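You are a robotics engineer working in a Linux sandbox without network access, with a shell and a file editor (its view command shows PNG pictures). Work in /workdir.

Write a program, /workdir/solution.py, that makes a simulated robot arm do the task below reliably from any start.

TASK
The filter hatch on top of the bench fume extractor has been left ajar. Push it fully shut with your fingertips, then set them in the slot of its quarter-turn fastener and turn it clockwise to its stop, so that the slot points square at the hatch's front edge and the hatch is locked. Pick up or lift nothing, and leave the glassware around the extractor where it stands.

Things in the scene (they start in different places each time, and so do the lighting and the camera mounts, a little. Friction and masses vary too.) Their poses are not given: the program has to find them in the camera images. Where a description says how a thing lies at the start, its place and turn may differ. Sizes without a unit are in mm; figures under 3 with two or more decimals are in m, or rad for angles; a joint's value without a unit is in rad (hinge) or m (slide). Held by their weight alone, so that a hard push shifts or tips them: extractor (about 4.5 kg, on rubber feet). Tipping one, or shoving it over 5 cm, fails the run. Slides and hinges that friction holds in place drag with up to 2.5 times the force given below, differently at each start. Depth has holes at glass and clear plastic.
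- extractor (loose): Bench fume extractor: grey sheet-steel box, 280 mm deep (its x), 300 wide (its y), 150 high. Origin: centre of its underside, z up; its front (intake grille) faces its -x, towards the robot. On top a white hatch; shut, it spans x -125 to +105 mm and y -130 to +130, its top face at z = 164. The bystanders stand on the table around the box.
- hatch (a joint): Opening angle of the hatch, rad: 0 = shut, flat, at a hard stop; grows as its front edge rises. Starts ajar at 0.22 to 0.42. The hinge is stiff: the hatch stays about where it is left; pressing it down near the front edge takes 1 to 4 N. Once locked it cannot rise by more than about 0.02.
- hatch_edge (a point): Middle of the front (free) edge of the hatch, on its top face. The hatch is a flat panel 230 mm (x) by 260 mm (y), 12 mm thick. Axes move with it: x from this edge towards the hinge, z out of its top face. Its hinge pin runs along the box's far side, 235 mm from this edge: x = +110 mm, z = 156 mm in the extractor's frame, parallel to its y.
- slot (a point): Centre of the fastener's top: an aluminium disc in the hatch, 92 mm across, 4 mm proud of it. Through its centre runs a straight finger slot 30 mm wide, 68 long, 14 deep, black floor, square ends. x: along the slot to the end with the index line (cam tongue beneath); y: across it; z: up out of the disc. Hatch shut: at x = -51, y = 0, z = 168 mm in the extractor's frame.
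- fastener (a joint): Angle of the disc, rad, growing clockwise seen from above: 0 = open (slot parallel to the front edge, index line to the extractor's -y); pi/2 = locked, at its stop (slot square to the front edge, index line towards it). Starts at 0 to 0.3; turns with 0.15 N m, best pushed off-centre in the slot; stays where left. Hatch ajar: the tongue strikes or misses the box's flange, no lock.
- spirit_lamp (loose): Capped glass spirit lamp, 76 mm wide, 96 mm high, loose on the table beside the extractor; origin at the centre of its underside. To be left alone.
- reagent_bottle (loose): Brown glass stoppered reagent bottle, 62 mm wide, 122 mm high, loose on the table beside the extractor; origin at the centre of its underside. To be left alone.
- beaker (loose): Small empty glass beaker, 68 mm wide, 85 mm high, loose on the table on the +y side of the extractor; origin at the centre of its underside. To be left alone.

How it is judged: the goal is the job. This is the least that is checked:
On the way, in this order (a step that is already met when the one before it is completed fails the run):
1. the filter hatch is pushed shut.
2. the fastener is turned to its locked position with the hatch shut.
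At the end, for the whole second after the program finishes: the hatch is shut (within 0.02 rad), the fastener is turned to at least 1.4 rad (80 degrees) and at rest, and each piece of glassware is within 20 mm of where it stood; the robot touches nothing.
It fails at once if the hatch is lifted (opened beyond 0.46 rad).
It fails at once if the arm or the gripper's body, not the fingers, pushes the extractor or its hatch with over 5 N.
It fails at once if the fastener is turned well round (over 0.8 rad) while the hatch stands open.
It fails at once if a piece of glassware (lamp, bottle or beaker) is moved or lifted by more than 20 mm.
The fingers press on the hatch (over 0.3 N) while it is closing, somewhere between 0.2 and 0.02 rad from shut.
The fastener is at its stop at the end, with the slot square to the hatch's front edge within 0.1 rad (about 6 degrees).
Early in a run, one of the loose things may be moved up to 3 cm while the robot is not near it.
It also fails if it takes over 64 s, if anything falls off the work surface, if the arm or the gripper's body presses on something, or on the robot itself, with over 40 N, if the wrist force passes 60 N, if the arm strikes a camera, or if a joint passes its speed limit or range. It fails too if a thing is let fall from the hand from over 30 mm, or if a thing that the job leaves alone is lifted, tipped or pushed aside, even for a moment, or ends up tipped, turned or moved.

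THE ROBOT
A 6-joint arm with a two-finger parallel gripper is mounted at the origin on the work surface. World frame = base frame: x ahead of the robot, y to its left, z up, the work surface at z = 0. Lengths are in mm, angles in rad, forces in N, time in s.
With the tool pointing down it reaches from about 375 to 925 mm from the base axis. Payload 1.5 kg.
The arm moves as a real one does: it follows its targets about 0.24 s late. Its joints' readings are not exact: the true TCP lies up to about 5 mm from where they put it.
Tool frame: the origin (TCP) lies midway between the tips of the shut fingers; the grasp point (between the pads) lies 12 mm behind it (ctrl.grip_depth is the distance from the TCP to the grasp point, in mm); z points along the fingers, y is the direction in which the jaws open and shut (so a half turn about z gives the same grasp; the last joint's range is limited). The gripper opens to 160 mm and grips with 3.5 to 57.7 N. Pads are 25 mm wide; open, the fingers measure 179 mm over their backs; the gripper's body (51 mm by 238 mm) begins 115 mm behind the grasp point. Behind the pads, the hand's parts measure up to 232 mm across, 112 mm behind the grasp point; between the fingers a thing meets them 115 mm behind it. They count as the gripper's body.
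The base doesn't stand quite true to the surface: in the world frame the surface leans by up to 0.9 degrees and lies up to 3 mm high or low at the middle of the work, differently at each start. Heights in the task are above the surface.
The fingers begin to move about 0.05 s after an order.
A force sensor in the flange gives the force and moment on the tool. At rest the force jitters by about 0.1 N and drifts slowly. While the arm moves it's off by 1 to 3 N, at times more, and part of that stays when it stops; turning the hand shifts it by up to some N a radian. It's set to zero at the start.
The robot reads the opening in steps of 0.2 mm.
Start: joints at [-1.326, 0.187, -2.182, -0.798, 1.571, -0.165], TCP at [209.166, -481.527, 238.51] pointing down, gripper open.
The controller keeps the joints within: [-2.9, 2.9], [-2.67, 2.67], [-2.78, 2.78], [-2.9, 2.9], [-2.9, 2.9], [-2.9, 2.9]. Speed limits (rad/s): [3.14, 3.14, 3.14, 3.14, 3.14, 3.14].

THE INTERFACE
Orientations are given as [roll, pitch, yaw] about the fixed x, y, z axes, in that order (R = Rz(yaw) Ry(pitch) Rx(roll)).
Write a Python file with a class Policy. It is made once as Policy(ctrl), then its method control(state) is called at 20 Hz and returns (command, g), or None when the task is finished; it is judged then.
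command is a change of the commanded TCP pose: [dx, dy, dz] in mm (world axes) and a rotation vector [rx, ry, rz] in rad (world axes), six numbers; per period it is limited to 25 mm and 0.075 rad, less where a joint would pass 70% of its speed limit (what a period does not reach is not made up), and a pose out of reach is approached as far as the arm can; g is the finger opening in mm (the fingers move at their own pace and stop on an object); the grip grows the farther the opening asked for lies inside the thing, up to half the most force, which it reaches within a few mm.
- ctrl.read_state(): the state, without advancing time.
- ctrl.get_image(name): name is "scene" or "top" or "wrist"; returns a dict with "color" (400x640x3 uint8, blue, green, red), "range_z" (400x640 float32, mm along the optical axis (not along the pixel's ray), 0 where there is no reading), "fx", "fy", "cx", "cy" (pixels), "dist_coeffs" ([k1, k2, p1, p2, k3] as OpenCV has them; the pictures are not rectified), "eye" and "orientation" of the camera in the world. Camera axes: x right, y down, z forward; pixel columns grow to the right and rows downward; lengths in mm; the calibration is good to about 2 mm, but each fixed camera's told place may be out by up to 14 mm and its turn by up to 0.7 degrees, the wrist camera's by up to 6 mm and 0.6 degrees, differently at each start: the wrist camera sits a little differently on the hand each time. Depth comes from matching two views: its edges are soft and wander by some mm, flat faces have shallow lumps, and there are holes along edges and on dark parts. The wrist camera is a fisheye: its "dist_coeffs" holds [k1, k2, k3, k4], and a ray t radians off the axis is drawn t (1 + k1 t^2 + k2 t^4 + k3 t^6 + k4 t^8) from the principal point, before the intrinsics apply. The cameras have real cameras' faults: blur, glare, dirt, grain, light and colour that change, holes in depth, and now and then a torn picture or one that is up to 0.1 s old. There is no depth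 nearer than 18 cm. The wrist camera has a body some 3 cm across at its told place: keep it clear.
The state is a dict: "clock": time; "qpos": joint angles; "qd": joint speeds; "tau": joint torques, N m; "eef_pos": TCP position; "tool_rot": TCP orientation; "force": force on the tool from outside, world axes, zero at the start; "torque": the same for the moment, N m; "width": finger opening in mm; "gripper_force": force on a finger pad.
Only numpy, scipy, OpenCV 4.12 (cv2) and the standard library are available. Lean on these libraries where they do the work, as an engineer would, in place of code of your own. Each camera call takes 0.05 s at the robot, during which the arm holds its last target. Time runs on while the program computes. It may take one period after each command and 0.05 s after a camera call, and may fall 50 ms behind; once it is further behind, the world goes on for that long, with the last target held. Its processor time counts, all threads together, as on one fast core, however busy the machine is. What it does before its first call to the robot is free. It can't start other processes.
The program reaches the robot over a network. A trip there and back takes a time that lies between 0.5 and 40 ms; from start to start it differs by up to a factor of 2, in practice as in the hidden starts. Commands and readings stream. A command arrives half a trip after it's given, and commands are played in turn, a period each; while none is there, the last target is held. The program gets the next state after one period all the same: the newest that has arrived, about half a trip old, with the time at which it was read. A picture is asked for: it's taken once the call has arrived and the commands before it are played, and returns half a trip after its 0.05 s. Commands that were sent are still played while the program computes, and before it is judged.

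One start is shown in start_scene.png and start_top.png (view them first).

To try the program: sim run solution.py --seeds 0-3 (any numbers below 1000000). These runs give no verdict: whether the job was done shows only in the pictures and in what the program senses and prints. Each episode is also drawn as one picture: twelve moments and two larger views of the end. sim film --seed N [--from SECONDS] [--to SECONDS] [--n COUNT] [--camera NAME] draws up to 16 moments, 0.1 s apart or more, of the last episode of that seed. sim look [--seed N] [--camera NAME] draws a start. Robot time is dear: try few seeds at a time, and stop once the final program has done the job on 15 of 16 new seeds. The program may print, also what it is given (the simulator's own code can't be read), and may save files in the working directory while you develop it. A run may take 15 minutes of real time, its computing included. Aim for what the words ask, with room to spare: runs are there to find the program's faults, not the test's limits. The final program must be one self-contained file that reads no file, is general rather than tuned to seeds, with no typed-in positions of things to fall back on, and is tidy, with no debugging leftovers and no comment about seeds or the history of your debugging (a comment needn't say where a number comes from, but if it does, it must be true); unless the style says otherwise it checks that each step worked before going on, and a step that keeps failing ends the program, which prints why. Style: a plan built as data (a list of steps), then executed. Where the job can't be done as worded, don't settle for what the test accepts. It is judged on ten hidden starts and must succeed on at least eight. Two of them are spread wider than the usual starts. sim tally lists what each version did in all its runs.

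View /workdir/start_scene.png

View /workdir/start_top.png

```bash
cd /workdir; ls -la; sim --help; sim run --help; sim look --help; sim film --help; nproc; python -V
```

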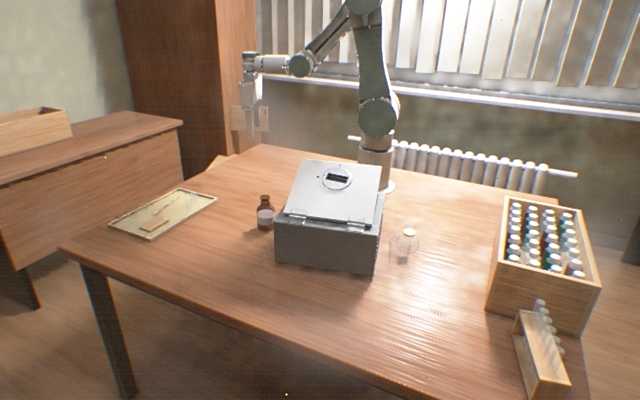

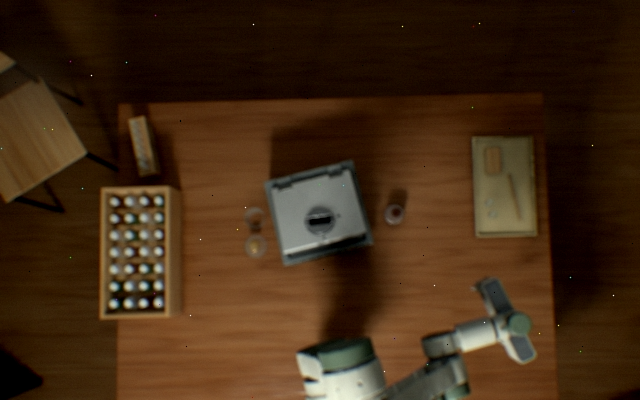

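```text
total 660
drwxr-xr-x  3 agent agent   4096 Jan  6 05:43 .
drwxr-xr-x 23 root  root    4096 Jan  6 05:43 ..
drwxr-xr-x  2 agent agent   4096 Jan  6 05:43 pics
-rw-r--r--  1 agent agent 349029 Jan  1  1970 start_scene.png
-rw-r--r--  1 agent agent 309967 Jan  1  1970 start_top.png
usage: sim [-h] {run,look,film,tally} ...

positional arguments:
  {run,look,film,tally}

options:
  -h, --help            show this help message and exit
usage: sim run [-h] [--seeds SEEDS] [--film] program

positional arguments:
  program

options:
  -h, --help     show this help message and exit
  --seeds SEEDS
  --film
usage: sim look [-h] [--seed SEED] [--camera CAMERA]

options:
  -h, --help       show this help message and exit
  --seed SEED
  --camera CAMERA
usage: sim film [-h] [--seed SEED] [--from START] [--to STOP] [--n N]
                [--camera CAMERA]

options:
  -h, --help       show this help message and exit
  --seed SEED
  --from START
  --to STOP
  --n N
  --camera CAMERA
4
Python 3.13.15
```

```bash
cd /workdir; mkdir -p dev; cat > dev/probe.py <<'E'
import numpy as np, pickle, time, os
class Policy:
    def __init__(s, ctrl):
        s.c=ctrl; s.n=0
        print([a for a in dir(ctrl) if not a.startswith('_')], ctrl.grip_depth)
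    def control(s, st):
        d={'st':st}
        for n in ('scene','top','wrist'):
            d[n]=[s.c.get_image(n) for _ in range(3)]
            print(n,{k:v for k,v in d[n][0].items() if k not in('color','range_z')})
        print(st)
        i=0
        while os.path.exists(f'/workdir/dev/p{i}.pkl'): i+=1
        pickle.dump(d,open(f'/workdir/dev/p{i}.pkl','wb'))
        return None
E
sim run dev/probe.py --seeds 0-3; ls dev pics
```

```text
seed 0: ran (1.9 s)
  peaks (forces smoothed over 0.04 s; joint_speed as a share of its limit): {'wrist_N': 0.44, 'joint_speed': 0.0}
  printed:
    ['MotionError', 'get_image', 'grip_depth', 'read_state'] 11.5
    scene {'fx': 391.81, 'fy': 391.29, 'cx': 319.48, 'cy': 198.18, 'dist_coeffs': array([-0.05131,  0.06301, -0.00028,  0.00131, -0.0217 ]), 'eye': array([1522.73110179,  435.42420108,  759.07843527]), 'orientation': array([-2.06883848, -0.02181087,  2.00826021])}
    top {'fx': 600.9, 'fy': 600.9, 'cx': 331.6, 'cy': 211.7, 'dist_coeffs': array([0.0297, 0.    , 0.    , 0.    , 0.    ]), 'eye': array([ 388.44455855,  -46.63954613, 2068.37917757]), 'orientation': array([-3.05977179,  0.00838867, -1.58383996])}
    wrist {'fx': 178.95999999999998, 'fy': 178.95999999999998, 'cx': 319.99333333333334, 'cy': 200.85333333333332, 'dist_coeffs': array([ 0.07109, -0.02798,  0.00305, -0.00044]), 'eye': array([ 238.06931562, -537.33132905,  427.70517564]), 'orientation': array([ 2.9132736 ,  0.0042399 , -2.73212587])}
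    {'clock': 0.0, 'qpos': array([-1.32616547,  0.19231004, -2.18950474, -0.79187164,  1.57079814,
           -0.16520406]), 'qd': array([ 0.0015704 , -0.00172229, -0.0027093 , -0.0019741 , -0.00327   ,
           -0.00021674]), 'tau': array([-2.88817717e-01, -3.12706779e+01,  1.95140682e+01, -5.09492860e+00,
           -8.09470976e-03,  1.34852700e-03]), 'eef_pos': array([ 207.65219225, -475.39258921,  231.10338262]), 'tool_rot': array([-3.13844173,  0.0188858 , -1.16093168]), 'force': array([0., 0., 0.]), 'torque': array([-4.26964389e-05, -6.00752536e-04,  3.63401457e-04]), 'gripper_force': 0.0, 'width': 160.024}
seed 1: ran (1.92 s)
  peaks (forces smoothed over 0.04 s; joint_speed as a share of its limit): {'wrist_N': 0.45, 'joint_speed': 0.0}
  printed:
    ['MotionError', 'get_image', 'grip_depth', 'read_state'] 11.5
    scene {'fx': 391.81, 'fy': 391.29, 'cx': 319.48, 'cy': 198.18, 'dist_coeffs': array([-0.05131,  0.06301, -0.00028,  0.00131, -0.0217 ]), 'eye': array([1537.47216115,  423.2441729 ,  693.89085926]), 'orientation': array([-2.04000357, -0.01488807,  1.98711219])}
    top {'fx': 600.9, 'fy': 600.9, 'cx': 331.6, 'cy': 211.7, 'dist_coeffs': array([0.0297, 0.    , 0.    , 0.    , 0.    ]), 'eye': array([ 386.36677991,  -14.06682817, 2082.39461509]), 'orientation': array([-3.06580914,  0.00843969, -1.59076691])}
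    wrist {'fx': 178.95999999999998, 'fy': 178.95999999999998, 'cx': 319.99333333333334, 'cy': 200.85333333333332, 'dist_coeffs': array([ 0.07109, -0.02798,  0.00305, -0.00044]), 'eye': array([ 237.99066442, -537.37704573,  427.67567366]), 'orientation': array([ 2.91319949,  0.00412963, -2.73226657])}
    {'clock': 0.0, 'qpos': array([-1.32630779,  0.19235236, -2.18946291, -0.7918405 ,  1.57067459,
           -0.16519656]), 'qd': array([-0.00104543,  0.00018828, -0.00203889, -0.00133029,  0.00415559,
            0.00320012]), 'tau': array([ 3.62954196e-01, -3.15158376e+01,  1.94127310e+01, -5.08738849e+00,
            3.29428181e-02,  6.40969329e-03]), 'eef_pos': array([ 207.55360976, -475.43863635,  231.09351178]), 'tool_rot': array([-3.13855854,  0.01893733, -1.16108133]), 'force': array([0., 0., 0.]), 'torque': array([0.00696306, 0.00464177, 0.00262376]), 'gripper_force': 0.0, 'width': 160.024}
seed 2: ran (2.03 s)
  peaks (forces smoothed over 0.04 s; joint_speed as a share of its limit): {'wrist_N': 0.43, 'joint_speed': 0.0}
  printed:
    ['MotionError', 'get_image', 'grip_depth', 'read_state'] 11.5
    scene {'fx': 391.81, 'fy': 391.29, 'cx': 319.48, 'cy': 198.18, 'dist_coeffs': array([-0.05131,  0.06301, -0.00028,  0.00131, -0.0217 ]), 'eye': array([1537.3307938 ,  446.70861882,  737.61829451]), 'orientation': array([-2.06726062,  0.00762287,  2.01109044])}
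    top {'fx': 600.9, 'fy': 600.9, 'cx': 331.6, 'cy': 211.7, 'dist_coeffs': array([0.0297, 0.    , 0.    , 0.    , 0.    ]), 'eye': array([ 373.42008249,  -24.44628302, 2093.82369845]), 'orientation': array([-3.04826756, -0.00358819, -1.55749572])}
    wrist {'fx': 178.95999999999998, 'fy': 178.95999999999998, 'cx': 319.99333333333334, 'cy': 200.85333333333332, 'dist_coeffs': array([ 0.07109, -0.02798,  0.00305, -0.00044]), 'eye': array([ 238.10997947, -537.34936368,  427.78320644]), 'orientation': array([ 2.91348621,  0.00423898, -2.73208567])}
    {'clock': 0.0, 'qpos': array([-1.3261261 ,  0.19230358, -2.18951662, -0.79187098,  1.57082513,
           -0.16519569]), 'qd': array([-0.00157818, -0.00207717,  0.00414202, -0.00040056,  0.00179048,
           -0.00327902]), 'tau': array([-4.32046808e-01, -3.12340583e+01,  1.95366890e+01, -5.09608388e+00,
           -1.51779835e-02, -5.13231509e-03]), 'eef_pos': array([ 207.67673926, -475.37711076,  231.10143456]), 'tool_rot': array([-3.13841427,  0.01888738, -1.16090067]), 'force': array([0., 0., 0.]), 'torque': array([-0.00010689,  0.00101158,  0.00076283]), 'gripper_force': 0.0, 'width': 160.024}
seed 3: ran (1.94 s)
  peaks (forces smoothed over 0.04 s; joint_speed as a share of its limit): {'wrist_N': 0.11, 'joint_speed': 0.0}
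  printed:
    ['MotionError', 'get_image', 'grip_depth', 'read_state'] 11.5
    scene {'fx': 391.81, 'fy': 391.29, 'cx': 319.48, 'cy': 198.18, 'dist_coeffs': array([-0.05131,  0.06301, -0.00028,  0.00131, -0.0217 ]), 'eye': array([1530.08776379,  437.52263016,  747.04918041]), 'orientation': array([-2.07689025,  0.01223318,  2.00801772])}
    top {'fx': 600.9, 'fy': 600.9, 'cx': 331.6, 'cy': 211.7, 'dist_coeffs': array([0.0297, 0.    , 0.    , 0.    , 0.    ]), 'eye': array([ 359.89449705,  -27.98379083, 2089.23156624]), 'orientation': array([-3.05904646e+00,  2.65415982e-03, -1.54708736e+00])}
    wrist {'fx': 178.95999999999998, 'fy': 178.95999999999998, 'cx': 319.99333333333334, 'cy': 200.85333333333332, 'dist_coeffs': array([ 0.07109, -0.02798,  0.00305, -0.00044]), 'eye': array([ 238.01766361, -536.85137145,  430.9307245 ]), 'orientation': array([ 2.91888389,  0.00344491, -2.73201485])}
    {'clock': 0.0, 'qpos': array([-1.32607545,  0.18706804, -2.18963351, -0.79189421,  1.57093693,
           -0.1651996 ]), 'qd': array([-0.00209861,  0.00243846, -0.00064194,  0.00319657, -0.00091171,
           -0.00188098]), 'tau': array([-6.71983878e-01, -3.45851640e+01,  1.95447860e+01, -4.98632205e+00,
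           -2.68967510e-02, -2.67523075e-03]), 'eef_pos': array([ 207.85341574, -475.85066642,  233.73501626]), 'tool_rot': array([-3.13914972,  0.01379713, -1.16085998]), 'force': array([0., 0., 0.]), 'torque': array([-0.00548163,  0.00085857,  0.00417879]), 'gripper_force': 0.0, 'width': 160.024}
4 run
dev:
p0.pkl
p1.pkl
p2.pkl
p3.pkl
probe.py

pics:
```

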